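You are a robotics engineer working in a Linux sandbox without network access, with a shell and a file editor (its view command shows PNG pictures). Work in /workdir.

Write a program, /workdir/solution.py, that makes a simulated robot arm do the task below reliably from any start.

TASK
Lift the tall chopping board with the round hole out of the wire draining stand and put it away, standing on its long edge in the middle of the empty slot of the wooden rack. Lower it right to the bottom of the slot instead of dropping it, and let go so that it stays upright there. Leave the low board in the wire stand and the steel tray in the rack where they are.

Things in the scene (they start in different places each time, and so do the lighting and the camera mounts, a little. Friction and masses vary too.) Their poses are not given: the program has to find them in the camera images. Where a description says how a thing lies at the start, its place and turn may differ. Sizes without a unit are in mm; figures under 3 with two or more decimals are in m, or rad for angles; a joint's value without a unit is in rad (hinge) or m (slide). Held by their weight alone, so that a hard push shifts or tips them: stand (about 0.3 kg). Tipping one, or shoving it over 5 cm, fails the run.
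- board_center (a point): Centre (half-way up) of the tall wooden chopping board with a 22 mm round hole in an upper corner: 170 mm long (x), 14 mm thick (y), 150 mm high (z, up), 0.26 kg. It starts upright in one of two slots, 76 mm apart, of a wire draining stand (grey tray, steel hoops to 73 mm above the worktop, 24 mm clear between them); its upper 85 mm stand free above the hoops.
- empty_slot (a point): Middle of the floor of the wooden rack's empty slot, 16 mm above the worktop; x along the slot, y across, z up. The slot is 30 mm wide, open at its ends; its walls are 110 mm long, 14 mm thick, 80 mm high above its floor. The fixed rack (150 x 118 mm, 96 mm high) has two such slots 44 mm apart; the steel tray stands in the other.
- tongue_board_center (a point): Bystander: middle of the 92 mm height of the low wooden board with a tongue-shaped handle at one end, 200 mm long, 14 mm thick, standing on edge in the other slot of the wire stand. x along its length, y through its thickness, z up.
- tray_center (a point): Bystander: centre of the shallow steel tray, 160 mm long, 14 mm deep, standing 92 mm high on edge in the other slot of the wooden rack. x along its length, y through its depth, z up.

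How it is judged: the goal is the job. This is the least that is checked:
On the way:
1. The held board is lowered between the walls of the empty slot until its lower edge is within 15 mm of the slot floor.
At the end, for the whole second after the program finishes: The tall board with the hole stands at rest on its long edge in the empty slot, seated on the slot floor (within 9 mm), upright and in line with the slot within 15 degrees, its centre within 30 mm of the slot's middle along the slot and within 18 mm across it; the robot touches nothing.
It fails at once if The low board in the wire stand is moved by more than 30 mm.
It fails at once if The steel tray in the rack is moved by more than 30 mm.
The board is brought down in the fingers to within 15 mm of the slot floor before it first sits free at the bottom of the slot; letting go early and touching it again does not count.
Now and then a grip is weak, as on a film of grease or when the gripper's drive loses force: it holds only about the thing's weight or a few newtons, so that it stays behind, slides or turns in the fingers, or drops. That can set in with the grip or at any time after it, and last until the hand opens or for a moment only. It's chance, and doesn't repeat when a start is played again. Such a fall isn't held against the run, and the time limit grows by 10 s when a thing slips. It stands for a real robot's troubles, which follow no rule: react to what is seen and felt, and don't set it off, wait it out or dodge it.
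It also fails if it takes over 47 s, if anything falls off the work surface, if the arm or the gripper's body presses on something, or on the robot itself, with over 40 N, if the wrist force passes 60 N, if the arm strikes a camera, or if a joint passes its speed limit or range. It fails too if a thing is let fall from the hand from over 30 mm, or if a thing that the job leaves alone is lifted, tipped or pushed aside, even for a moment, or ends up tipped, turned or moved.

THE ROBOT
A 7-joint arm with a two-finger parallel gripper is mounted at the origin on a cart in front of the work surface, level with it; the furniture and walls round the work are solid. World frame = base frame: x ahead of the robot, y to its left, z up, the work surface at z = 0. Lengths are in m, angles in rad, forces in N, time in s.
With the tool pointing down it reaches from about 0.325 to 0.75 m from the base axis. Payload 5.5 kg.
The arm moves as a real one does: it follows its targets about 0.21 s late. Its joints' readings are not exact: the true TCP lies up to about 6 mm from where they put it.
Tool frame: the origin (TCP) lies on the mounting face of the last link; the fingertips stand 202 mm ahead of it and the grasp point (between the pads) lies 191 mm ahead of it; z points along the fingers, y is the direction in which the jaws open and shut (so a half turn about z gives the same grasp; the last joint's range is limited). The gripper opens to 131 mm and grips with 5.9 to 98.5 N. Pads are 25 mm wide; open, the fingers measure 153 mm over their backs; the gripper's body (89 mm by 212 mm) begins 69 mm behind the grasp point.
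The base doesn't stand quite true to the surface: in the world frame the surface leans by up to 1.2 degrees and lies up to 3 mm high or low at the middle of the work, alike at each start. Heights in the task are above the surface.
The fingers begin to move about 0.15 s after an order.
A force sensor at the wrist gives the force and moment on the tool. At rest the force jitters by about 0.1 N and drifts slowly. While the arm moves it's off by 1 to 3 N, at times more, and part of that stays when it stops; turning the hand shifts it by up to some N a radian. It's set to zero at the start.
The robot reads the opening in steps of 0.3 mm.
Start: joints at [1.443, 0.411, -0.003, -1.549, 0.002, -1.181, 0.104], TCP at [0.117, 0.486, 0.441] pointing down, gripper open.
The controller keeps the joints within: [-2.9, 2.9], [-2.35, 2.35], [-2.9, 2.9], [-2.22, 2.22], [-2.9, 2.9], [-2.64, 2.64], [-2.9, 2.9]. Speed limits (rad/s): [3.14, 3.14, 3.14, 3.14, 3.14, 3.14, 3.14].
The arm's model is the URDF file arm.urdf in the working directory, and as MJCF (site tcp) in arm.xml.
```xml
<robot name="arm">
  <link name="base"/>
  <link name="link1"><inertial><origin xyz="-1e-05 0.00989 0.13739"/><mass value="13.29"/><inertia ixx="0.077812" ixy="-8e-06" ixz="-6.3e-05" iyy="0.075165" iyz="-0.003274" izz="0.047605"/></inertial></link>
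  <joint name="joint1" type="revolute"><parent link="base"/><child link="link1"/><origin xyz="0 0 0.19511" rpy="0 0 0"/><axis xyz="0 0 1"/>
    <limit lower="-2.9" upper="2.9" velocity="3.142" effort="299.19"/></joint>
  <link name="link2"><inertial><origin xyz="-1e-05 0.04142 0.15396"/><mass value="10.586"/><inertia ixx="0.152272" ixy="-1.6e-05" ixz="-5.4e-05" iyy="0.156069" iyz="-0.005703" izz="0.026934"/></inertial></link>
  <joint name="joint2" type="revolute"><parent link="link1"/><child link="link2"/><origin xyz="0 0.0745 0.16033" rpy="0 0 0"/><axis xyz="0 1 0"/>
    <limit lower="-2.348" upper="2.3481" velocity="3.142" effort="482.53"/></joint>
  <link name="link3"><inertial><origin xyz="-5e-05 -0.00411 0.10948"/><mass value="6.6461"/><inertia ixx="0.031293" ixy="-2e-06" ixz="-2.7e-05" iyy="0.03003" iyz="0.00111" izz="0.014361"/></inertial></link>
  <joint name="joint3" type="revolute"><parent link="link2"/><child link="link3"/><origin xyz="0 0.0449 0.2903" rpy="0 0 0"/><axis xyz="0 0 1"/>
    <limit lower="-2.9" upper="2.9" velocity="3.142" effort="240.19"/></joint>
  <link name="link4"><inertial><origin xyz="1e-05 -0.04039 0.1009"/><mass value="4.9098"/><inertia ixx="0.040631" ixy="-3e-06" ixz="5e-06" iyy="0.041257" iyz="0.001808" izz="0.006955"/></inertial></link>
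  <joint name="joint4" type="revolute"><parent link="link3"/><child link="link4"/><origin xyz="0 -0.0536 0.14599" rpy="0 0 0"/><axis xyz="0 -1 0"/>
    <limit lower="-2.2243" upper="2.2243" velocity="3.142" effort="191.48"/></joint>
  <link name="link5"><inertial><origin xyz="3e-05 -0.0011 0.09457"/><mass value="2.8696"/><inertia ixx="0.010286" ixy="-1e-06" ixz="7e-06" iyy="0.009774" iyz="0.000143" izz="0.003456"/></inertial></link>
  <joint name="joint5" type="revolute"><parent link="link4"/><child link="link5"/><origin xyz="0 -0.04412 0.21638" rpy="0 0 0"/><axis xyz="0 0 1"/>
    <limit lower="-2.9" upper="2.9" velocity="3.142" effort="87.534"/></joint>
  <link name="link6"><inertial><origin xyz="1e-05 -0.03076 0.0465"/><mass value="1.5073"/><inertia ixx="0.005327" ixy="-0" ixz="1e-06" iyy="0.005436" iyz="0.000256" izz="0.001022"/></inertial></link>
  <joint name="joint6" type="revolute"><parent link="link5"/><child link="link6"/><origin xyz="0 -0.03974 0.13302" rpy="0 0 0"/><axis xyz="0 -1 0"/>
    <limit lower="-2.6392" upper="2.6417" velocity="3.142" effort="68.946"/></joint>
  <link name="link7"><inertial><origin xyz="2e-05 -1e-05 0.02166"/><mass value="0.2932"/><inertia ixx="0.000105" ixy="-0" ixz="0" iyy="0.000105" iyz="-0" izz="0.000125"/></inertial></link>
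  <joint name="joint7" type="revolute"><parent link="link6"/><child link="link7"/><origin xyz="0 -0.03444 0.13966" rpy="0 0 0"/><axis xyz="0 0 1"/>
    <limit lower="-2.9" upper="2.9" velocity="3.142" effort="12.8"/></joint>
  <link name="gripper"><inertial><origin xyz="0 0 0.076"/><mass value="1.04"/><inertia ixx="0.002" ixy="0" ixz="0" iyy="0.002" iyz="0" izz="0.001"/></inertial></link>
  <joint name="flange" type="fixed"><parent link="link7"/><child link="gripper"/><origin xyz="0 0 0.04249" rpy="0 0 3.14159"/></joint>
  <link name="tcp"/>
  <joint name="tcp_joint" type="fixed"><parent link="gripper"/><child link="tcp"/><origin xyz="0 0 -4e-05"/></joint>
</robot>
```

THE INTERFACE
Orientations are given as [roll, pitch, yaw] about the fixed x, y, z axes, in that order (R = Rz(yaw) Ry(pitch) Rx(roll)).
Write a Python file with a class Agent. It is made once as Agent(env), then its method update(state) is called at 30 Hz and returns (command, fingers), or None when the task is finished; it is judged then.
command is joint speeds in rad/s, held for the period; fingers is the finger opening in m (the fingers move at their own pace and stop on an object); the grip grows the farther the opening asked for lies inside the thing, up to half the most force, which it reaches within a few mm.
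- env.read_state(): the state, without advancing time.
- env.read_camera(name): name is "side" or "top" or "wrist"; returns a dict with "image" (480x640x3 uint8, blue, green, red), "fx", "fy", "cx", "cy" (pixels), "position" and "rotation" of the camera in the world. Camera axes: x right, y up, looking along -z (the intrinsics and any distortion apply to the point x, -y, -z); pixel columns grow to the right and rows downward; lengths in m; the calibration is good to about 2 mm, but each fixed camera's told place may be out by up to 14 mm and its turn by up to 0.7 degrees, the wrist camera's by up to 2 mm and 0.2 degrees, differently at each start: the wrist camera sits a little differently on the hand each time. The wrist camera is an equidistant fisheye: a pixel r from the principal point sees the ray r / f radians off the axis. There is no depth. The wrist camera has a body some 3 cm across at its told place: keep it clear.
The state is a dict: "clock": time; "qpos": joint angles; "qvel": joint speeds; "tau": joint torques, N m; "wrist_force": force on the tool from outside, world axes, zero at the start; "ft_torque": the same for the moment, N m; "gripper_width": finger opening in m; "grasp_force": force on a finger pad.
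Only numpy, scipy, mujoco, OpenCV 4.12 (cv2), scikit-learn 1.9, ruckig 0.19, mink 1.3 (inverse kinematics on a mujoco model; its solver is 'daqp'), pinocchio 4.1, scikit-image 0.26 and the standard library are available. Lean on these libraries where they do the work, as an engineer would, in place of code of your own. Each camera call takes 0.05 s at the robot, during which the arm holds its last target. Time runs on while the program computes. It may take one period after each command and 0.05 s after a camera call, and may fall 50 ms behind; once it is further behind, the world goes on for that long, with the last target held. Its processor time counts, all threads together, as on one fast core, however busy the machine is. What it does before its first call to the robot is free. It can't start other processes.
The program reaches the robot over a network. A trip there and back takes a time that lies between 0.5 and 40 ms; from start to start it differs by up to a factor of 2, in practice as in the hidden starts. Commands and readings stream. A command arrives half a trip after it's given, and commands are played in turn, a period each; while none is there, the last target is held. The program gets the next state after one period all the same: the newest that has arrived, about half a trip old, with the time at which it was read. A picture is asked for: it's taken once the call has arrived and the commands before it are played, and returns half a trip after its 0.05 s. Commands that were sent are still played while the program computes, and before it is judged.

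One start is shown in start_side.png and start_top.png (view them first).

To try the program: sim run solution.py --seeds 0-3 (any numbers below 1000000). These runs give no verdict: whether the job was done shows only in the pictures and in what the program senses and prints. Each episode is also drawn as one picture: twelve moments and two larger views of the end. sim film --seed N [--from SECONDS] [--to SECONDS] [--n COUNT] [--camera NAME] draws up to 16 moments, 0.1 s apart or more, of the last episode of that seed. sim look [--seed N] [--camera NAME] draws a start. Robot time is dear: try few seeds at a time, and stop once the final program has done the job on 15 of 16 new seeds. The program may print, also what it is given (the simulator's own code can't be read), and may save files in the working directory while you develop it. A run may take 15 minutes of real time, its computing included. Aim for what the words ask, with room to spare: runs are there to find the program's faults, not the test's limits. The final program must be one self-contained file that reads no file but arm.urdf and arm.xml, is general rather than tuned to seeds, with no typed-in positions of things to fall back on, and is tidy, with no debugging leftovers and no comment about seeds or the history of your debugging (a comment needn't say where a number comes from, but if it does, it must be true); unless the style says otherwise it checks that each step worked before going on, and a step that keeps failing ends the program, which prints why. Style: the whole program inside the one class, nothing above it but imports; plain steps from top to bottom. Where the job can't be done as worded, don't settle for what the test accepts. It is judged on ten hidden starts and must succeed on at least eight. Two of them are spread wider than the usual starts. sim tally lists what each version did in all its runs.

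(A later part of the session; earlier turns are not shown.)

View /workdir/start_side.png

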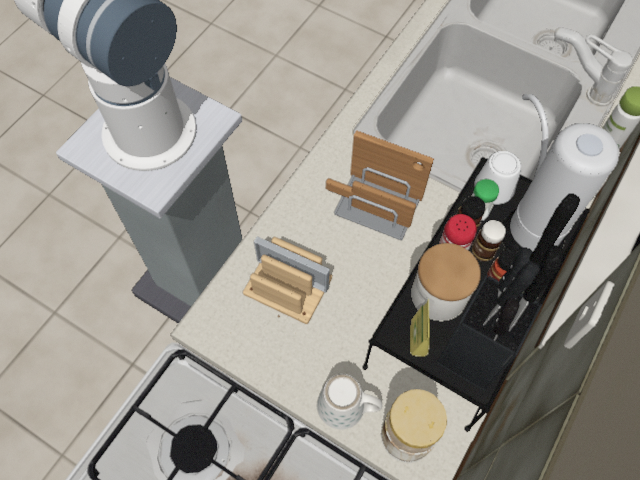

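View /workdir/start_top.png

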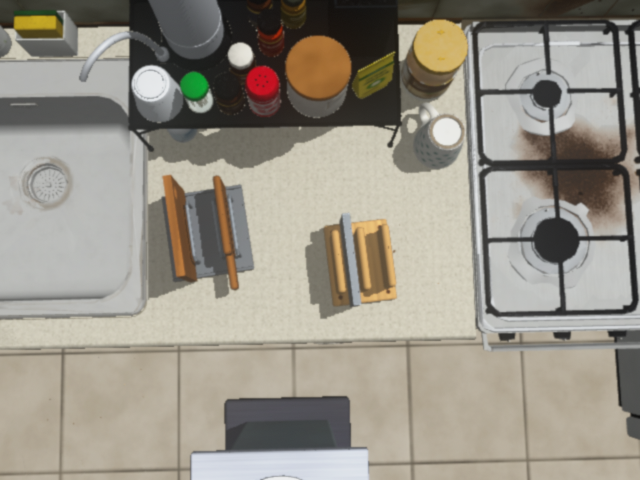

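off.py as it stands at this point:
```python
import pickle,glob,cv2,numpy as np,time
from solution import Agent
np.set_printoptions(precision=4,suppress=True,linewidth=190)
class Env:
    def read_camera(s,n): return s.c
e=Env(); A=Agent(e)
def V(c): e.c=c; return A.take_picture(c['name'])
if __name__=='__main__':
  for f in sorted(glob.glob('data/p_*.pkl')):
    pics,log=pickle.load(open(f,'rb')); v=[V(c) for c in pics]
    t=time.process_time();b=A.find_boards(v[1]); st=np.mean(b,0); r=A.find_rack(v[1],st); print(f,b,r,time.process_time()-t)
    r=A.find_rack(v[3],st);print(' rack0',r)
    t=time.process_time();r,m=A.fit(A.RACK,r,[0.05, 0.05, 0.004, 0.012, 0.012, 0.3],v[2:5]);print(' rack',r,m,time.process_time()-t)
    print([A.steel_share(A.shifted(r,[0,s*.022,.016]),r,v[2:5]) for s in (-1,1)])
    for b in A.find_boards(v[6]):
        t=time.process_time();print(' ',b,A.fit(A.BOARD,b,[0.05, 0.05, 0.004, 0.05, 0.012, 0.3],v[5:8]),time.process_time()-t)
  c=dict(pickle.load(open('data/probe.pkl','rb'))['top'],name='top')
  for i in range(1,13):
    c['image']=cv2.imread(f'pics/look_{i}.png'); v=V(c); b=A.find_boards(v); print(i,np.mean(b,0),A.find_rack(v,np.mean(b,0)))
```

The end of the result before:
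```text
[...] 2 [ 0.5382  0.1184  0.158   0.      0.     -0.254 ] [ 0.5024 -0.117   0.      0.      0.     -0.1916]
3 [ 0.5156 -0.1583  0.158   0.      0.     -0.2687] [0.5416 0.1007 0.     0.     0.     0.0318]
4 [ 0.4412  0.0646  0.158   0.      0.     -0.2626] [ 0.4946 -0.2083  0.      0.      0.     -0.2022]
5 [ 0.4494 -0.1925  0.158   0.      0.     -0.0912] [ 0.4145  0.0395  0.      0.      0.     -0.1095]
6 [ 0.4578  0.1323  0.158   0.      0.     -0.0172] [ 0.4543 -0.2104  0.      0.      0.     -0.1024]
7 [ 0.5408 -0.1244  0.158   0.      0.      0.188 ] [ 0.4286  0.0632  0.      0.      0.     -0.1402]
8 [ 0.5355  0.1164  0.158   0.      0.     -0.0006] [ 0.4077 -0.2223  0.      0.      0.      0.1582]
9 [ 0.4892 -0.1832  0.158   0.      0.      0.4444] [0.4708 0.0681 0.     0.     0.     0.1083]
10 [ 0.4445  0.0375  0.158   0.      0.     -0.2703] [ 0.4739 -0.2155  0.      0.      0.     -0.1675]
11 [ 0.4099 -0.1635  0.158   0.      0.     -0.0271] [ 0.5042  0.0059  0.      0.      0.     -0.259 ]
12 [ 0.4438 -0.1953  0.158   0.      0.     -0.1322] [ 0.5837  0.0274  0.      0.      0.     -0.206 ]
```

```bash
cd /workdir; cat > wrap.txt <<'E'


_Base = Agent
import pickle, time, os
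np.set_printoptions(precision=4, suppress=True, linewidth=200)
class Agent(_Base):
    def __init__(s, env):
        super().__init__(env); s.log=[]; s.pics=[]; s.fits=[]
        class E:
            def read_camera(_, n):
                c=env.read_camera(n); s.pics.append(dict(c,name=n,t=s.state['clock'])); return c
        s.env=E(); s.tag=None
    def take_picture(s,n):
        v=super().take_picture(n); v.i=len(s.pics)-1; return v
    def fit(s,shape,guess,spread,views,*a,**k):
        r=super().fit(shape,guess,spread,views,*a,**k)
        print(f"{s.state['clock']:.2f} fit {len(shape)} {r[0]} {r[1]:.2f}")
        s.fits.append((shape,np.array(guess),spread,[(v.i,v.position,v.rotation) for v in views],a,k,r)); return r
    def update(s, st):
        if s.tag is None: s.tag='%d'%(abs(st['qpos'].sum()+st['ft_torque'].sum())*1e9%1e6)
        r=super().update(st)
        s.log.append((dict(st),s.commanded.q.copy(),s.fingers))
        if r is None:
            print('log',s.tag); pickle.dump((s.pics,s.fits,s.log),open(f'data/r_{s.tag}.pkl','wb'))
        return r
E
cat > go.sh <<'E'
cat solution.py wrap.txt > dev.py; sim run dev.py --seeds $1
E
sh go.sh 1-2
```

```text
seed 1: ran (25.97 s, 0.06 s of it while the program computed)
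  peaks (forces smoothed over 0.04 s; joint_speed as a share of its limit): {'wrist_N': 10.93, 'joint_speed': 0.33}
  printed:
    5.03 fit 4 [ 0.4348  0.129  -0.0078 -0.0208 -0.0004  0.2238] 0.76
    9.32 fit 1 [ 0.4731 -0.2014  0.1593 -0.0381  0.0012 -0.3738] 0.70
    9.32 fit 1 [ 0.4736 -0.1242  0.1567  0.0134 -0.0052 -0.3707] 0.40
    12.78 fit 1 [-0.0001  0.0012  0.0417 -0.0049  0.0018  0.0021] 0.57
    13.73 fit 1 [-0.      0.0012  0.0422 -0.0045  0.0029  0.0018] 0.69
    14.99 fit 1 [-0.      0.0012  0.0421 -0.0049  0.0023  0.0018] 0.73
    16.74 fit 1 [-0.0002  0.0013  0.0425 -0.0022 -0.0003  0.0026] 0.60
    20.50 fit 1 [-0.0001  0.0015  0.0447  0.0005  0.0144  0.0026] 0.70
    24.51 fit 1 [ 0.4292  0.1535  0.1589 -0.0072 -0.0147  0.2198] 0.62
    24.51 fit 1 [ 0.4291  0.1533  0.1597 -0.0201 -0.024   0.2171] 0.66
    24.51 fit 1 [0.4326 0.1422 0.1591 0.0618 0.0118 0.2223] 0.25
    Done: the board stands in the slot.
    log 529861
seed 2: stopped at 47.00 s: out of time (47.0 s, 0.07 s of it while the program computed)
  peaks (forces smoothed over 0.04 s; joint_speed as a share of its limit): {'wrist_N': 20.98, 'joint_speed': 0.33}
  printed:
    5.58 fit 4 [ 0.5163 -0.1322 -0.0046 -0.0198 -0.003  -0.2068] 0.80
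    9.80 fit 1 [ 0.5503  0.0777  0.1545 -0.0293 -0.0118 -0.2655] 0.93
    9.80 fit 1 [ 0.5696  0.1468  0.1544  0.0075 -0.0078 -0.2645] 0.32
    13.25 fit 1 [-0.0009 -0.0005  0.0416 -0.0041 -0.0087 -0.0028] 0.89
    14.20 fit 1 [-0.0008 -0.0005  0.0415 -0.004  -0.0069 -0.0032] 0.90
    15.52 fit 1 [-0.0008 -0.0005  0.0415 -0.0038 -0.0065 -0.0034] 0.90
    16.89 fit 1 [-0.0009 -0.0004  0.042  -0.0007 -0.0029 -0.0037] 0.91
    20.64 fit 1 [-0.0008 -0.0004  0.043   0.0003  0.0016 -0.004 ] 0.89
    24.57 fit 1 [ 0.519  -0.106   0.1727 -0.0311  0.0199 -0.2049] 0.80
    24.57 fit 1 [ 0.519  -0.106   0.1727 -0.0307  0.0202 -0.2046] 0.81
    24.57 fit 1 [ 0.5244 -0.1173  0.1759  0.0389  0.0055 -0.2092] 0.34
    The board is not put away yet: gripping it afresh.
    28.02 fit 1 [ 0.0022  0.0007  0.0417 -0.0033  0.0183 -0.0015] 0.83
    28.98 fit 1 [ 0.0022  0.0007  0.04   -0.0027  0.0031 -0.0029] 0.85
    29.59 fit 1 [ 0.0022  0.0006  0.0399 -0.0031  0.0038 -0.0028] 0.85
    31.01 fit 1 [ 0.0022  0.0006  0.0403 -0.0028  0.0052 -0.0033] 0.86
    34.91 fit 1 [ 0.5219 -0.1081  0.1646 -0.0283 -0.009  -0.2088] 0.75
    34.91 fit 1 [ 0.5218 -0.108   0.1645 -0.0278 -0.0126 -0.209 ] 0.70
    34.91 fit 1 [ 0.524  -0.1178  0.1722  0.0348  0.0087 -0.2081] 0.36
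    The board is not put away yet: gripping it afresh.
    38.33 fit 1 [ 0.001  -0.0007  0.042   0.003  -0.0037 -0.0033] 0.90
    39.27 fit 1 [ 0.0011 -0.0007  0.0422  0.0034  0.0032 -0.0036] 0.90
    39.89 fit 1 [ 0.0011 -0.0007  0.0421  0.0033  0.0036 -0.0037] 0.90
    41.88 fit 1 [ 0.001  -0.0007  0.0428  0.0038  0.0033 -0.0035] 0.88
    45.81 fit 1 [ 0.519  -0.1056  0.1718 -0.0313  0.0193 -0.2021] 0.81
    45.81 fit 1 [ 0.5189 -0.1056  0.172  -0.0308  0.0186 -0.2021] 0.83
    45.81 fit 1 [ 0.5241 -0.1173  0.1757  0.0413  0.0075 -0.2076] 0.35
    The board is not put away yet: gripping it afresh.
seed 1 drawn, picture: /workdir/pics/film_7_1.png
seed 2 drawn, picture: /workdir/pics/film_7_2.png
2 run
```

View /workdir/pics/film_7_1.png

```bash
cd /workdir; cat > show.py <<'E'
import pickle,sys,cv2,numpy as np
from off import A,V
from skimage.measure import find_contours
pics,fits,log=pickle.load(open(f'data/r_{sys.argv[1]}.pkl','rb'))
def draw(shape,pose,i,pos,rot):
    v=V(pics[i]);v.position=pos;v.rotation=rot
    im=cv2.resize(pics[i]['image'],None,fx=2,fy=2,interpolation=cv2.INTER_CUBIC)
    for c in A.corners(shape,pose):
        for a in range(8):
            for b in (1,2,4):
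                if a&b: continue
                f=A.project(v,np.linspace(c[a],c[a|b],14)); r=np.linalg.norm(f,axis=1,keepdims=True)
                p=(f*np.arctan(r)/r*v.focal+v.centre)*2+.5
                for q in p: cv2.circle(im,tuple(np.rint(q).astype(int)),1,(255,255,0),-1)
    im=im[80:680,400:880].copy(); cv2.putText(im,'%.1f'%pics[i]['t'],(5,20),0,.7,(0,0,255),2); return im
if len(sys.argv)>2 and sys.argv[2]=='log':
    for s,q,f in log:
        if float(sys.argv[3])<s['clock']<float(sys.argv[4]):
            A.state=s;A.commanded.update(q);print('%.2f'%s['clock'],A.hand(),((A.target()-A.hand())*1000).round(1),s['wrist_force'].round(1),s['ft_torque'].round(2),'%.4f %.1f'%(s['gripper_width'],s['grasp_force']),f)
else:
    ims=[draw(f[0],f[-1][0],*v) for k in map(int,sys.argv[2].split(',')) for f in [fits[k]] for v in f[3]]
    while len(ims)%4: ims.append(ims[0]*0)
    cv2.imwrite('z.png',np.vstack([np.hstack(ims[i:i+4]) for i in range(0,len(ims),4)]))
E
python show.py 529861 0,1,3,5,6,7,9; python show.py 529861 log 11.3 21.6 | awk 'NR%3==0 || ($1>19.3 && $1<20.6)'
```

View /workdir/z.png

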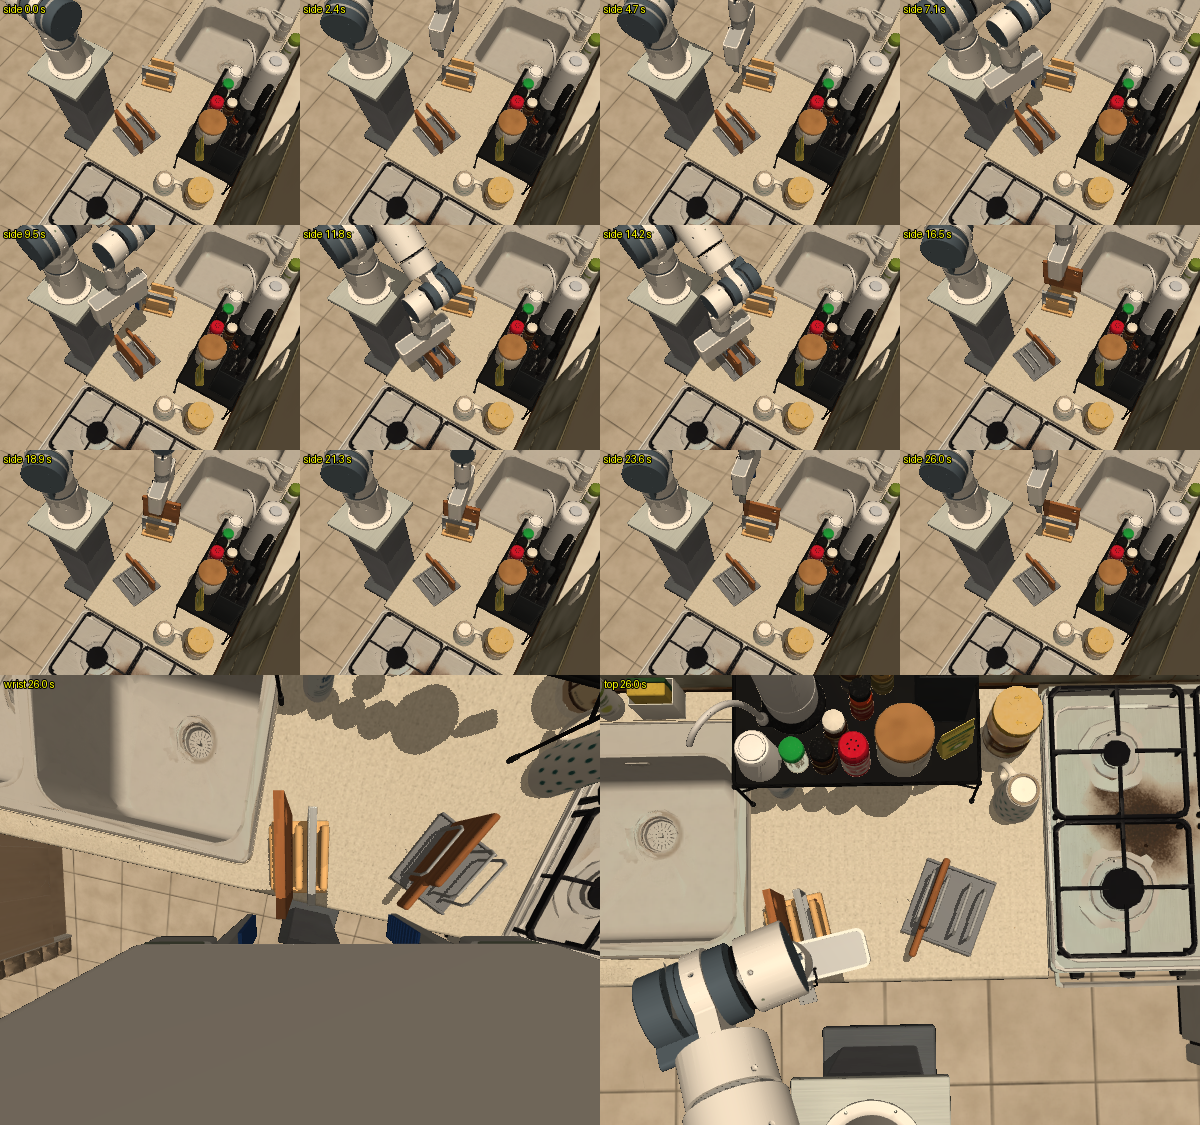

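```text
11.38 [ 0.4722 -0.2054  0.1585 -0.3739] [ -0.6   0.1 -26.8   0.1] [-0.2  0.6  0.9] [-0.02 -0.01  0.01] 0.0561 0.0 0.056
11.48 [ 0.472  -0.2053  0.1486 -0.3739] [ -0.4   0.  -26.1   0. ] [-0.3  0.4  0.3] [-0.02  0.   -0.01] 0.0561 0.0 0.056
11.58 [ 0.472  -0.2053  0.1386 -0.3738] [ -0.4   0.  -20.9  -0. ] [-0.6  0.7  0.5] [-0.02 -0.    0.  ] 0.0561 0.0 0.056
11.68 [ 0.4717 -0.2052  0.1292 -0.3738] [ -0.1  -0.1 -11.9  -0. ] [-0.9 -0.2 -0.1] [-0.03 -0.01 -0.  ] 0.0561 0.0 0.056
11.78 [ 0.4713 -0.205   0.1222 -0.3737] [ 0.3 -0.3 -5.  -0.1] [-0.4  0.5 -0.5] [-0.02  0.01 -0.01] 0.0561 0.0 0.056
11.88 [ 0.4715 -0.2051  0.1192 -0.3737] [ 0.1 -0.2 -2.  -0.1] [-0.6  0.3  0.3] [-0.02 -0.01 -0.  ] 0.0561 0.0 0.056
11.98 [ 0.4718 -0.2052  0.1183 -0.3737] [-0.2 -0.1 -1.  -0.1] [-0.2 -0.1  0.4] [-0.02 -0.01 -0.01] 0.0561 0.0 0.056
12.08 [ 0.4719 -0.2053  0.1179 -0.3737] [-0.3 -0.  -0.7 -0.1] [-0.3 -0.   0.4] [-0.03 -0.   -0.01] 0.0561 0.0 0.056
12.18 [ 0.4719 -0.2052  0.1176 -0.3737] [-0.3 -0.1 -0.4 -0.1] [-0.4  0.1  0.5] [-0.02 -0.    0.  ] 0.0561 0.0 0.0
12.28 [ 0.4718 -0.2052  0.1175 -0.3738] [-0.2 -0.1 -0.2 -0. ] [-0.3  0.2  0.5] [-0.02 -0.   -0.01] 0.0561 0.0 0.0
12.38 [ 0.4718 -0.2052  0.1174 -0.3737] [-0.2 -0.1 -0.1 -0.1] [-0.4  0.   0.5] [-0.02 -0.01 -0.02] 0.0552 0.0 0.0
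12.48 [ 0.4717 -0.2052  0.1173 -0.3738] [-0.1 -0.1 -0.1  0. ] [-0.5  0.1  0.8] [-0.03 -0.01 -0.  ] 0.0381 0.0 0.0
12.58 [ 0.4717 -0.2051  0.1173 -0.3737] [-0.2 -0.2 -0.  -0.1] [-0.4  0.6  1.2] [ 0.08 -0.04 -0.  ] 0.0153 0.3 0.0
12.68 [ 0.4717 -0.2053  0.1173 -0.3739] [-0.1 -0.  -0.   0. ] [-0.4  0.2  0.6] [-0.1  -0.05 -0.  ] 0.0139 49.2 0.0
12.78 [ 0.4717 -0.2053  0.1173 -0.3738] [-0.1 -0.1  0.  -0. ] [-0.6  0.3  0.7] [-0.06 -0.07 -0.01] 0.0139 49.2 0.0
12.97 [ 0.4717 -0.2052  0.1173 -0.3737] [-0.1 -0.1  2.  -0.1] [-0.4  0.2  0.8] [-0.13 -0.04 -0.01] 0.0139 49.2 0.0
13.07 [ 0.4717 -0.2053  0.1173 -0.3738] [-0.1 -0.   9.  -0. ] [-0.4  0.1  0.9] [-0.1  -0.04 -0.  ] 0.0139 49.2 0.0
13.17 [ 0.4717 -0.2052  0.1173 -0.3738] [-0.1 -0.1 18.  -0.1] [ 0.5  0.1 -0.1] [-0.14 -0.21 -0.  ] 0.0139 49.2 0.0
13.27 [ 0.4677 -0.2042  0.1182 -0.3743] [ 3.9 -1.1 23.   0.5] [ 0.   1.1 -3.4] [-0.04  0.04 -0.  ] 0.0139 49.2 0.0
13.37 [ 0.4678 -0.2042  0.1257 -0.3742] [ 3.8 -1.1 16.6  0.4] [-0.3  0.8 -2.3] [-0.03  0.    0.  ] 0.0139 49.2 0.0
13.47 [ 0.4707 -0.2053  0.1349 -0.3743] [ 0.8 -0.   7.4  0.5] [-0.1  0.  -1.3] [-0.07 -0.05  0.  ] 0.0139 49.2 0.0
13.57 [ 0.4712 -0.2054  0.1394 -0.3744] [0.3 0.1 2.9 0.6] [-0.2  0.3 -1.9] [-0.03 -0.02  0.  ] 0.0139 49.2 0.0
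13.67 [ 0.471  -0.2053  0.1408 -0.3744] [0.6 0.  1.4 0.5] [-0.1  0.4 -2.4] [-0.04  0.01 -0.  ] 0.0139 49.2 0.0
13.86 [ 0.4711 -0.2053  0.1417 -0.3743] [0.5 0.  0.8 0.5] [-0.3  0.7 -3. ] [-0.03  0.   -0.  ] 0.0139 49.2 0.0
13.96 [ 0.4713 -0.2054  0.1419 -0.3744] [0.3 0.1 4.2 0.5] [-0.5  0.7 -2.9] [-0.03 -0.    0.  ] 0.0139 49.2 0.0
14.06 [ 0.4712 -0.2054  0.1423 -0.3744] [ 0.4  0.1 14.8  0.6] [-0.2  0.7 -3.1] [-0.03 -0.01 -0.  ] 0.0139 49.2 0.0
14.16 [ 0.4708 -0.2052  0.1444 -0.3744] [ 0.8 -0.1 30.2  0.5] [-0.3  0.8 -3. ] [-0.04  0.    0.01] 0.0139 49.2 0.0
14.26 [ 0.4706 -0.2051  0.1516 -0.3744] [ 1.  -0.2 42.9  0.6] [-0.8 -0.  -2.9] [-0.03  0.01 -0.01] 0.0139 49.2 0.0
14.36 [ 0.4711 -0.2053  0.1652 -0.3745] [ 0.5  0.  48.3  0.7] [-1.   0.4 -3. ] [-0.04  0.   -0.  ] 0.0139 49.2 0.0
14.46 [ 0.4716 -0.2055  0.1825 -0.3745] [-0.   0.2 44.3  0.7] [-0.8  1.5 -3.2] [-0.03 -0.   -0.01] 0.0139 49.2 0.0
14.56 [ 0.472  -0.2057  0.2007 -0.3745] [-0.4  0.3 31.7  0.7] [-0.6  1.2 -2.5] [-0.03 -0.    0.  ] 0.0139 49.2 0.0
14.66 [ 0.4724 -0.2058  0.2165 -0.3746] [-0.8  0.5 16.8  0.8] [-0.1  0.3 -1.5] [-0.03  0.01 -0.  ] 0.0139 49.2 0.0
14.76 [ 0.4724 -0.2058  0.2266 -0.3746] [-0.8  0.5  6.7  0.8] [-0.1  0.6 -1.5] [-0.04 -0.01 -0.  ] 0.0139 49.2 0.0
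14.86 [ 0.4717 -0.2056  0.2305 -0.3747] [-0.1  0.3  2.8  0.8] [-0.4  0.6 -1.8] [-0.03  0.01 -0.  ] 0.0139 49.2 0.0
14.96 [ 0.4712 -0.2054  0.2317 -0.3745] [0.4 0.1 1.6 0.7] [-0.7  0.6 -2.5] [-0.04  0.   -0.  ] 0.0139 49.2 0.0
15.14 [ 0.4712 -0.2054  0.2326 -0.3746] [-0.1  1.5  0.6  5. ] [-0.6  0.1 -2.3] [-0.04 -0.   -0.  ] 0.0139 49.2 0.0
15.24 [ 0.4712 -0.2054  0.2329 -0.3746] [-1.2 10.4  0.3 33.1] [-0.4  0.3 -2.6] [-0.04  0.   -0.01] 0.0139 49.2 0.0
15.34 [ 0.4713 -0.2054  0.2336 -0.3725] [ 0.8 29.4 -0.3 83.1] [-0.4  0.1 -3.3] [-0.03  0.   -0.01] 0.0139 49.2 0.0
15.44 [ 0.4706 -0.2019  0.2348 -0.3583] [  6.3  55.1  -1.5 125.1] [-0.8 -1.9 -1.3] [-0.28  0.09 -0.01] 0.0139 49.2 0.0
15.54 [ 0.4711 -0.1876  0.2341 -0.3216] [ 11.1  80.7  -0.8 144.8] [-1.3 -1.1 -2.8] [-0.22  0.06 -0.  ] 0.0139 49.2 0.0
15.64 [ 0.4747 -0.1647  0.2342 -0.2732] [ 10.7 106.2  -0.9 152.7] [-1.3 -1.5 -3.1] [-0.22  0.03 -0.01] 0.0139 49.2 0.0
15.74 [ 0.4799 -0.1324  0.2343 -0.2187] [  4.  125.1  -1.1 154.5] [-0.6 -0.2 -3.4] [-0.24 -0.01 -0.  ] 0.0139 49.2 0.0
15.84 [ 0.4847 -0.0906  0.2344 -0.1629] [ -7.6 132.9  -1.2 155. ] [-0.1 -1.5 -2.9] [-0.17 -0.06 -0.  ] 0.0139 49.2 0.0
15.94 [ 0.4863 -0.0428  0.2345 -0.1052] [-20.1 127.9  -1.3 153.6] [ 1.8 -0.8 -2.5] [-0.07 -0.1  -0.01] 0.0139 49.2 0.0
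16.04 [ 0.4833  0.0064  0.2346 -0.047 ] [-29.1 110.3  -1.3 151.7] [ 0.6  0.3 -3.5] [ 0.02 -0.1  -0.  ] 0.0139 49.2 0.0
16.14 [0.4755 0.0524 0.2347 0.0119] [-32.3  85.   -1.5 148.8] [-0.9  1.1 -2.7] [ 0.12 -0.08 -0.01] 0.0139 49.2 0.0
16.24 [0.4646 0.0905 0.2348 0.07  ] [-30.   57.3  -1.6 135.3] [-0.1  3.4 -2.9] [ 0.16 -0.02 -0.  ] 0.0139 49.2 0.0
16.34 [0.453  0.1185 0.2349 0.1263] [-22.7  31.8  -1.7  94.6] [-0.8  1.6 -1.9] [ 0.17  0.01 -0.  ] 0.0139 49.2 0.0
16.44 [0.4428 0.1362 0.235  0.1702] [-12.7  14.2  -1.7  51.6] [-0.9  2.1 -2.3] [ 0.15  0.06 -0.  ] 0.0139 49.2 0.0
16.54 [0.4359 0.1449 0.235  0.1992] [-5.8  5.5 -1.8 22.6] [-1.2  1.2 -2.1] [0.09 0.07 0.01] 0.0139 49.2 0.0
16.64 [0.4327 0.1477 0.2345 0.2109] [-2.6  2.8 -1.2 10.9] [-0.3  0.5 -2.1] [-0.01  0.03  0.01] 0.0139 49.2 0.0
16.74 [0.4315 0.1484 0.2338 0.2151] [-1.3  2.  -0.6  6.6] [-0.4  0.4 -2. ] [-0.03 -0.   -0.  ] 0.0139 49.2 0.0
16.93 [0.4306 0.1491 0.2333 0.2183] [-0.5  1.3 -2.1  3.4] [-0.2  0.1 -2.3] [-0.04 -0.02 -0.01] 0.0139 49.2 0.0
17.03 [0.4305 0.1495 0.2332 0.2192] [-0.4  0.9 -9.4  2.4] [-0.3 -0.1 -2. ] [-0.05 -0.01  0.01] 0.0139 49.2 0.0
17.13 [0.4307 0.1498 0.2325 0.2197] [ -0.6   0.5 -18.8   1.8] [-0.6  0.4 -1.8] [-0.05 -0.    0.01] 0.0139 49.2 0.0
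17.23 [0.4313 0.1503 0.2299 0.22  ] [ -1.2   0.1 -24.2   1.4] [-0.3  0.2 -1.5] [-0.06  0.01  0.01] 0.0139 49.2 0.0
17.33 [0.4312 0.1504 0.2221 0.2203] [ -1.1  -0.1 -18.8   1. ] [-0.3 -0.1 -3.2] [-0.02 -0.01 -0.  ] 0.0139 49.2 0.0
17.43 [0.4301 0.1499 0.2127 0.2202] [-0.   0.4 -9.4  1.1] [-0.4 -0.  -3. ] [-0.05 -0.01  0.01] 0.0139 49.2 0.0
17.53 [0.4298 0.1497 0.207  0.2204] [ 0.3  0.5 -5.4  0.9] [ 0.   0.3 -3. ] [-0.05 -0.01 -0.  ] 0.0139 49.2 0.0
17.63 [0.4302 0.1499 0.2049 0.2204] [-0.1  0.4 -6.3  0.9] [-0.3  0.3 -2.5] [-0.05 -0.01  0.  ] 0.0139 49.2 0.0
17.73 [0.4305 0.15   0.2033 0.2204] [-0.4  0.3 -7.7  0.9] [-0.   0.7 -2.1] [-0.03 -0.02  0.  ] 0.0139 49.2 0.0
17.83 [0.4304 0.15   0.2007 0.2204] [-0.3  0.3 -8.1  0.9] [-0.2  0.8 -2. ] [-0.04 -0.02  0.  ] 0.0139 49.2 0.0
17.93 [0.4302 0.1499 0.1978 0.2204] [-0.1  0.4 -8.1  0.9] [-0.2  0.7 -2. ] [-0.04 -0.02  0.01] 0.0139 49.2 0.0
18.03 [0.4301 0.1504 0.1947 0.2212] [-0.  -0.1 -8.1  0.1] [-0.4  0.7 -2.3] [-0.02 -0.01  0.01] 0.0139 49.2 0.0
18.13 [0.4301 0.1504 0.1917 0.2212] [-0.  -0.1 -7.8  0. ] [-0.1  0.1 -2.1] [-0.06 -0.03 -0.01] 0.0139 49.2 0.0
18.23 [0.4301 0.1504 0.1887 0.2214] [ 0.  -0.1 -5.4 -0.1] [-0.3 -0.1 -1.9] [-0.04 -0.02 -0.  ] 0.0139 49.2 0.0
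18.33 [0.43   0.1504 0.1859 0.2214] [ 0.1 -0.1 -3.4 -0.1] [ 0.1 -0.1 -2.5] [-0.04 -0.01 -0.  ] 0.0139 49.2 0.0
18.43 [0.4299 0.1503 0.1843 0.2213] [ 0.2  0.  -7.2  0. ] [-0.5 -0.  -2.3] [-0.05 -0.01  0.  ] 0.0139 49.2 0.0
18.53 [0.4303 0.1505 0.1832 0.2214] [ -0.2  -0.2 -14.8  -0.1] [-0.6  0.1 -1.4] [-0.04 -0.01  0.  ] 0.0139 49.2 0.0
18.63 [0.4306 0.1507 0.1798 0.2215] [ -0.5  -0.4 -20.5  -0.2] [ 0.   0.2 -1.7] [-0.03 -0.03 -0.  ] 0.0139 49.2 0.0
18.73 [0.4304 0.1505 0.1731 0.2214] [ -0.3  -0.2 -22.8  -0.1] [-0.4 -0.6 -2. ] [-0.04 -0.01 -0.01] 0.0139 49.2 0.0
18.83 [0.4301 0.1505 0.1648 0.2215] [ -0.   -0.2 -23.5  -0.2] [-0.4  0.2 -1.7] [-0.05 -0.02 -0.  ] 0.0139 49.2 0.0
18.93 [0.4301 0.1504 0.1561 0.2215] [ -0.   -0.1 -23.8  -0.2] [-0.1 -0.5 -1.9] [-0.05 -0.02 -0.01] 0.0139 49.2 0.0
19.03 [0.4301 0.1505 0.1473 0.2215] [ -0.   -0.2 -22.4  -0.3] [-0.6  0.1 -2.2] [-0.04 -0.02 -0.  ] 0.0139 49.2 0.0
19.13 [0.4301 0.1505 0.1385 0.2215] [ -0.   -0.2 -16.1  -0.2] [-0.4 -0.5 -2.5] [-0.04 -0.02 -0.  ] 0.0139 49.2 0.0
19.23 [0.4299 0.1504 0.1305 0.2216] [ 0.2 -0.1 -8.2 -0.3] [ 0.4 -0.3 -2.8] [-0.04 -0.02 -0.01] 0.0139 49.2 0.0
19.33 [0.4296 0.1503 0.1255 0.2216] [ 0.5  0.  -3.2 -0.3] [-0.1 -0.  -2.8] [-0.05 -0.   -0.  ] 0.0139 49.2 0.0
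19.37 [0.4297 0.1503 0.1246 0.2216] [ 0.4 -0.  -2.3 -0.3] [ 0.3 -0.  -2.9] [-0.04 -0.01  0.01] 0.0139 49.2 0.0
19.40 [0.4298 0.1504 0.124  0.2216] [ 0.2 -0.1 -1.7 -0.4] [ 0.4 -0.2 -2.9] [-0.04 -0.01 -0.  ] 0.0139 49.2 0.0
19.43 [0.43   0.1504 0.1236 0.2216] [ 0.1 -0.2 -1.3 -0.3] [ 0.1  0.1 -2.7] [-0.04 -0.02 -0.  ] 0.0139 49.2 0.0
19.47 [0.4301 0.1505 0.1234 0.2216] [ 0.  -0.2 -1.1 -0.3] [-0.  -0.2 -2.5] [-0.04 -0.01 -0.01] 0.0139 49.2 0.0
19.50 [0.4302 0.1506 0.1232 0.2216] [-0.1 -0.3 -0.9 -0.4] [-0.  -0.  -2.3] [-0.04 -0.02 -0.  ] 0.0139 49.2 0.0
19.53 [0.4302 0.1506 0.1231 0.2216] [-0.1 -0.3 -0.8 -0.3] [ 0.1 -0.2 -2.5] [-0.03 -0.02  0.  ] 0.0139 49.2 0.0
19.57 [0.4303 0.1506 0.123  0.2217] [-0.2 -0.3 -0.9 -0.4] [ 0.  -0.2 -2.5] [-0.05 -0.02  0.  ] 0.0139 49.2 0.0
19.60 [0.4302 0.1505 0.1228 0.2216] [-0.2 -0.3 -1.  -0.3] [-0.  -0.1 -2.3] [-0.04 -0.02  0.  ] 0.0139 49.2 0.0
19.63 [0.4302 0.1506 0.1228 0.2216] [-0.2 -0.3 -1.2 -0.3] [-0.1 -0.1 -2.5] [-0.05 -0.02  0.  ] 0.0139 49.2 0.0
19.67 [0.4303 0.1506 0.1227 0.2217] [-0.2 -0.3 -1.4 -0.4] [-0.3 -0.1 -2.3] [-0.05 -0.02  0.  ] 0.0139 49.2 0.0
19.70 [0.4302 0.1505 0.1226 0.2216] [-0.2 -0.3 -1.6 -0.3] [-0.3 -0.3 -2.2] [-0.05 -0.01 -0.01] 0.0139 49.2 0.0
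19.73 [0.4302 0.1506 0.1225 0.2218] [-0.1 -0.3 -1.8 -0.5] [-0.3 -0.2 -2.3] [-0.04 -0.    0.  ] 0.0139 49.2 0.0
19.77 [0.4302 0.1505 0.1224 0.2216] [-0.1 -0.2 -1.9 -0.3] [-0.2 -0.3 -2.5] [-0.05 -0.02 -0.01] 0.0139 49.2 0.0
19.80 [0.4302 0.1506 0.1222 0.2217] [-0.1 -0.3 -2.  -0.4] [ 0.  -0.4 -2.3] [-0.04 -0.02 -0.01] 0.0139 49.2 0.0
19.83 [0.4302 0.1505 0.122  0.2216] [-0.1 -0.2 -2.1 -0.3] [-0.1 -0.2 -2.5] [-0.04 -0.01 -0.  ] 0.0139 49.2 0.0
19.87 [0.4302 0.1505 0.1218 0.2216] [-0.1 -0.2 -2.1 -0.3] [-0.1 -0.3 -2.6] [-0.04 -0.01 -0.  ] 0.0139 49.2 0.0
19.90 [0.4302 0.1505 0.1215 0.2216] [-0.1 -0.2 -2.1 -0.3] [-0.2 -0.2 -2.6] [-0.04 -0.01 -0.01] 0.0139 49.2 0.0
19.93 [0.4302 0.1505 0.1213 0.2216] [-0.1 -0.2 -2.2 -0.4] [-0.2 -0.3 -2.4] [-0.04 -0.01  0.  ] 0.0139 49.2 0.0
19.97 [0.4301 0.1505 0.121  0.2217] [ 0.  -0.2 -2.1 -0.4] [-0.1 -0.  -2.3] [-0.04 -0.02 -0.01] 0.0139 49.2 0.0
20.00 [0.4301 0.1505 0.1207 0.2217] [ 0.  -0.2 -2.1 -0.4] [-0.2 -0.1 -2.4] [-0.05 -0.02 -0.01] 0.0139 49.2 0.0
20.03 [0.4301 0.1505 0.1204 0.2217] [ 0.  -0.2 -2.1 -0.4] [-0.3 -0.2 -2.4] [-0.04 -0.02 -0.01] 0.0139 49.2 0.0
20.07 [0.4301 0.1505 0.1202 0.2217] [ 0.  -0.2 -2.1 -0.4] [-0.6 -0.3 -2.3] [-0.04 -0.01 -0.01] 0.0139 49.2 0.0
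20.10 [0.4301 0.1505 0.1199 0.2217] [ 0.  -0.2 -2.1 -0.4] [-0.4 -0.  -2.8] [-0.04 -0.01 -0.  ] 0.0139 49.2 0.0
20.13 [0.4301 0.1505 0.1197 0.2216] [-0.  -0.2 -2.2 -0.3] [-0.3  0.1 -0.1] [-0.03  0.05 -0.01] 0.0139 49.2 0.0
20.17 [0.4303 0.1505 0.1196 0.2216] [-0.2 -0.2 -0.  -0.3] [-0.2  0.3  1.7] [-0.05  0.21 -0.01] 0.0139 49.2 0.0
20.20 [0.4304 0.1506 0.1195 0.2216] [-0.3 -0.3  0.1 -0.4] [-0.2  0.4  4.4] [-0.07  0.33 -0.01] 0.0139 49.2 0.0
20.23 [0.4305 0.1506 0.1194 0.2216] [-0.5 -0.3  0.2 -0.3] [-0.2  0.5  6.9] [-0.09  0.49 -0.02] 0.0139 49.2 0.0
20.27 [0.4306 0.1506 0.1193 0.2217] [-0.6 -0.3  0.3 -0.4] [-0.5  0.5 10.1] [-0.08  0.69 -0.02] 0.0139 49.2 0.0
20.30 [0.4307 0.1506 0.1193 0.2216] [-0.6 -0.3  0.3 -0.3] [-0.9  0.3 10.9] [-0.07  0.76 -0.01] 0.0139 49.2 0.0
20.33 [0.4307 0.1506 0.1193 0.2216] [-0.6 -0.3  0.3 -0.3] [-0.8  0.3 10.4] [-0.08  0.71 -0.02] 0.0139 49.2 0.0
20.37 [0.4307 0.1506 0.1193 0.2217] [-0.6 -0.3  0.3 -0.4] [-0.7  0.2 10.6] [-0.08  0.72 -0.02] 0.0139 49.2 0.0
20.40 [0.4307 0.1506 0.1193 0.2217] [-0.6 -0.3  0.3 -0.4] [-0.9  0.2 10.9] [-0.08  0.74 -0.01] 0.0139 49.2 0.0
20.43 [0.4307 0.1506 0.1193 0.2216] [-0.6 -0.3  0.3 -0.3] [-0.8  0.4 10.5] [-0.07  0.72 -0.02] 0.0139 49.2 0.0
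20.47 [0.4307 0.1506 0.1193 0.2216] [-0.6 -0.3  0.3 -0.3] [-0.8  0.2 10.6] [-0.08  0.73 -0.02] 0.0139 49.2 0.0
20.50 [0.4307 0.1506 0.1193 0.2216] [-0.6 -0.3  0.3 -0.3] [-0.8  0.3 10.7] [-0.09  0.74 -0.02] 0.0139 49.2 0.028
20.62 [0.4307 0.1506 0.1193 0.2216] [-0.6 -0.3  0.3 -0.3] [-0.8  0.2 10.7] [-0.08  0.72 -0.01] 0.0139 49.2 0.028
20.72 [0.4307 0.1506 0.1193 0.2216] [-0.6 -0.3  0.3 -0.3] [-0.7  0.2 10.6] [-0.08  0.74 -0.02] 0.0139 49.2 0.028
20.82 [0.4303 0.1506 0.1188 0.2217] [-0.2 -0.3  0.8 -0.4] [-0.6 -0.2 -0.2] [-0.02  0.03 -0.  ] 0.0189 0.0 0.028
20.92 [0.4307 0.1507 0.1191 0.2218] [-0.6 -0.4  0.4 -0.5] [ 0.1 -0.   0.5] [-0.02 -0.05 -0.  ] 0.0268 0.0 0.028
21.02 [0.4304 0.1505 0.1189 0.2215] [-0.3 -0.2  0.7 -0.2] [ 0.  -0.1  0.3] [-0.04 -0.02  0.  ] 0.0277 0.0 0.028
21.12 [0.4303 0.1506 0.1189 0.2217] [-0.2 -0.3  1.  -0.4] [-0.3  0.   0. ] [-0.01  0.01  0.  ] 0.0280 0.0 0.028
21.22 [0.4301 0.1505 0.119  0.2218] [-0.  -0.2  4.5 -0.5] [ 0.1 -0.2  0.3] [-0.02 -0.01  0.  ] 0.0280 0.0 0.028
21.32 [0.4296 0.1502 0.1189 0.2216] [ 0.5  0.1 15.  -0.4] [-0.  -0.1  0.5] [-0.01 -0.04  0.  ] 0.0280 0.0 0.028
21.42 [0.4273 0.1492 0.1194 0.2217] [ 2.8  1.1 29.2 -0.4] [ 0.1  0.5 -0.3] [-0.   -0.03  0.01] 0.0280 0.0 0.028
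21.52 [0.426  0.1485 0.1259 0.2216] [ 4.1  1.8 37.6 -0.3] [-0.7  0.3 -1. ] [-0.03  0.02  0.  ] 0.0280 0.0 0.028
```

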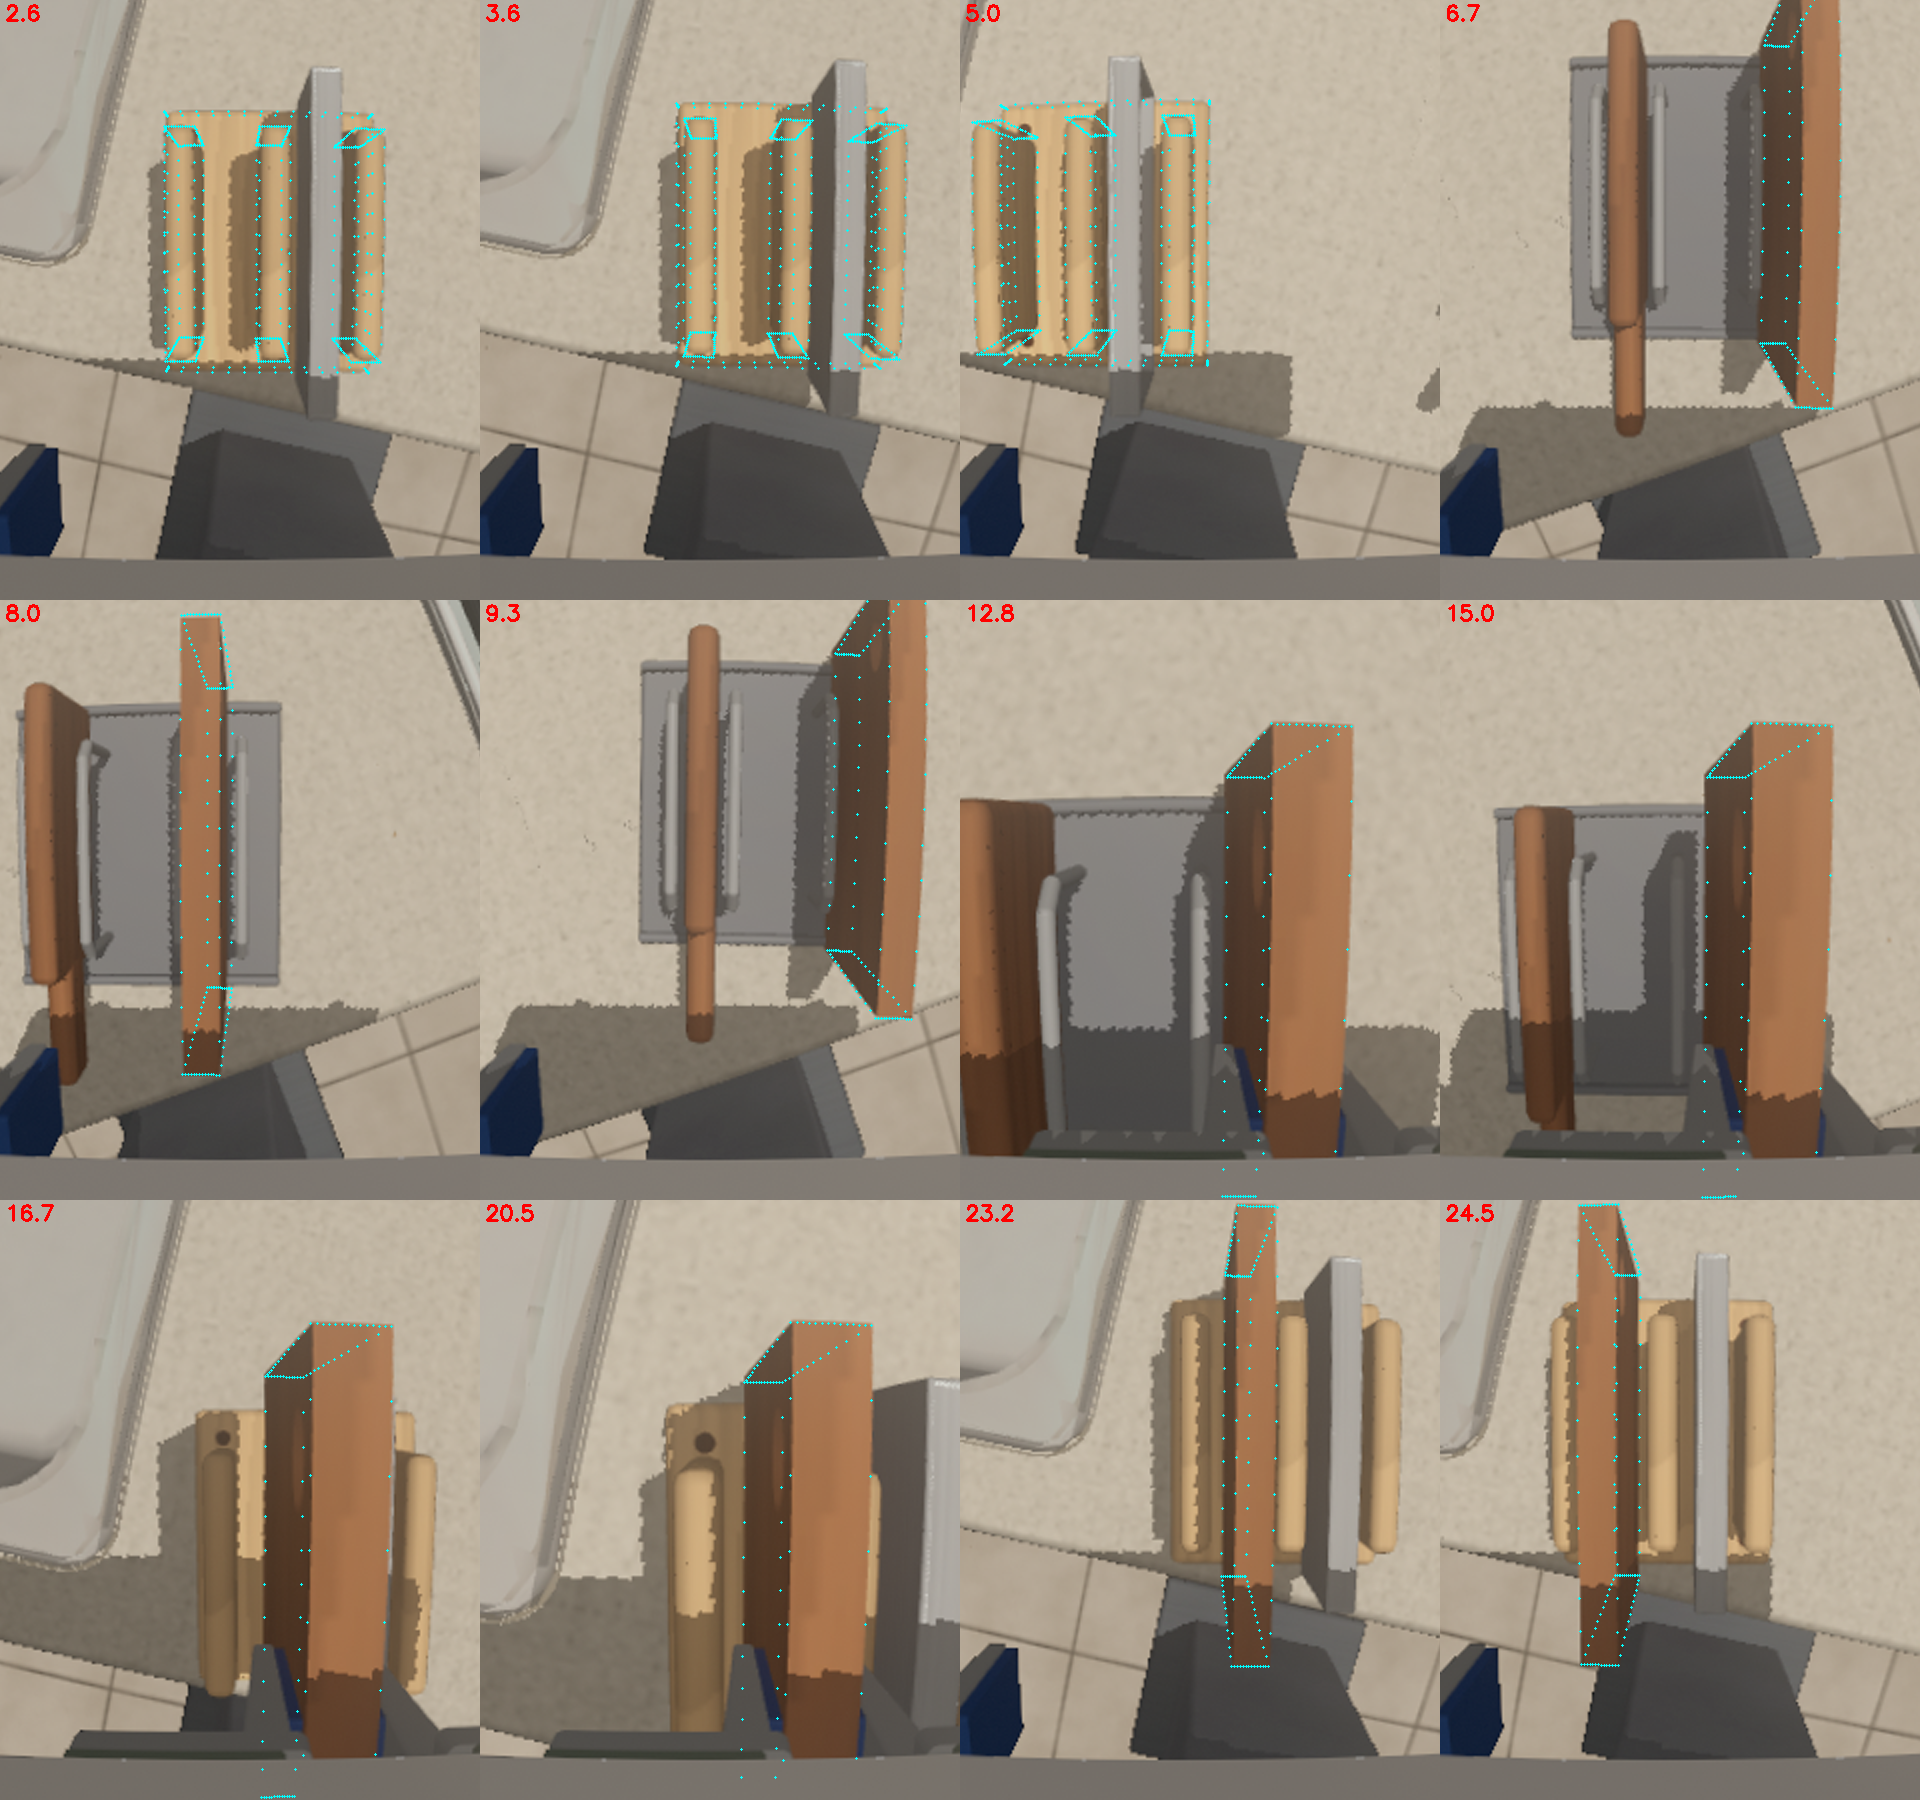

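```bash
cd /workdir; cat > t1.py <<'E'
import pickle,sys,numpy as np
from off import A,V
pics,fits,log=pickle.load(open(f'data/r_{sys.argv[1]}.pkl','rb'))
for k in (0,1,8):
    sh,g,sp,vs,a,kw,r=fits[k]; print('all',r)
    for i,p,R in vs:
        q,m=A.fit(sh,r[0],[.01,.01,.02,.03,.03,.05],[V(pics[i])],**kw)
        print('  ',q,(A.local(r[0],q)*1000).round(1),round(m,2))
E
python t1.py 529861
```

```text
all (array([ 0.4348,  0.129 , -0.0078, -0.0208, -0.0004,  0.2238]), np.float64(0.7597292724196277))
   [ 0.4348  0.1293 -0.0093 -0.0139  0.0018  0.2235] [ 0.1  0.4 -1.5] 0.73
   [ 0.4353  0.1285 -0.009  -0.0212  0.0048  0.224 ] [ 0.4 -0.5 -1.2] 0.72
   [ 0.4337  0.129  -0.0102 -0.0278  0.0044  0.2253] [-1.   0.3 -2.5] 0.87
all (array([ 0.4731, -0.2014,  0.1593, -0.0381,  0.0012, -0.3738]), np.float64(0.6977152899824253))
   [ 0.4734 -0.2018  0.1581 -0.0381  0.0096 -0.3749] [ 0.4 -0.2 -1.1] 0.89
   [ 0.4729 -0.2012  0.1576 -0.0134  0.0219 -0.3707] [-0.3  0.2 -1.7] 1.0
   [ 0.4739 -0.2021  0.1584 -0.0595  0.0219 -0.3801] [ 1.  -0.3 -0.9] 0.78
all (array([ 0.4292,  0.1535,  0.1589, -0.0072, -0.0147,  0.2198]), np.float64(0.625))
   [ 0.4298  0.1529  0.1584 -0.0291 -0.013   0.2164] [ 0.5 -0.7 -0.4] 0.73
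   [ 0.4286  0.1539  0.1585 -0.0176 -0.0245  0.2181] [-0.5  0.6 -0.3] 0.69
```

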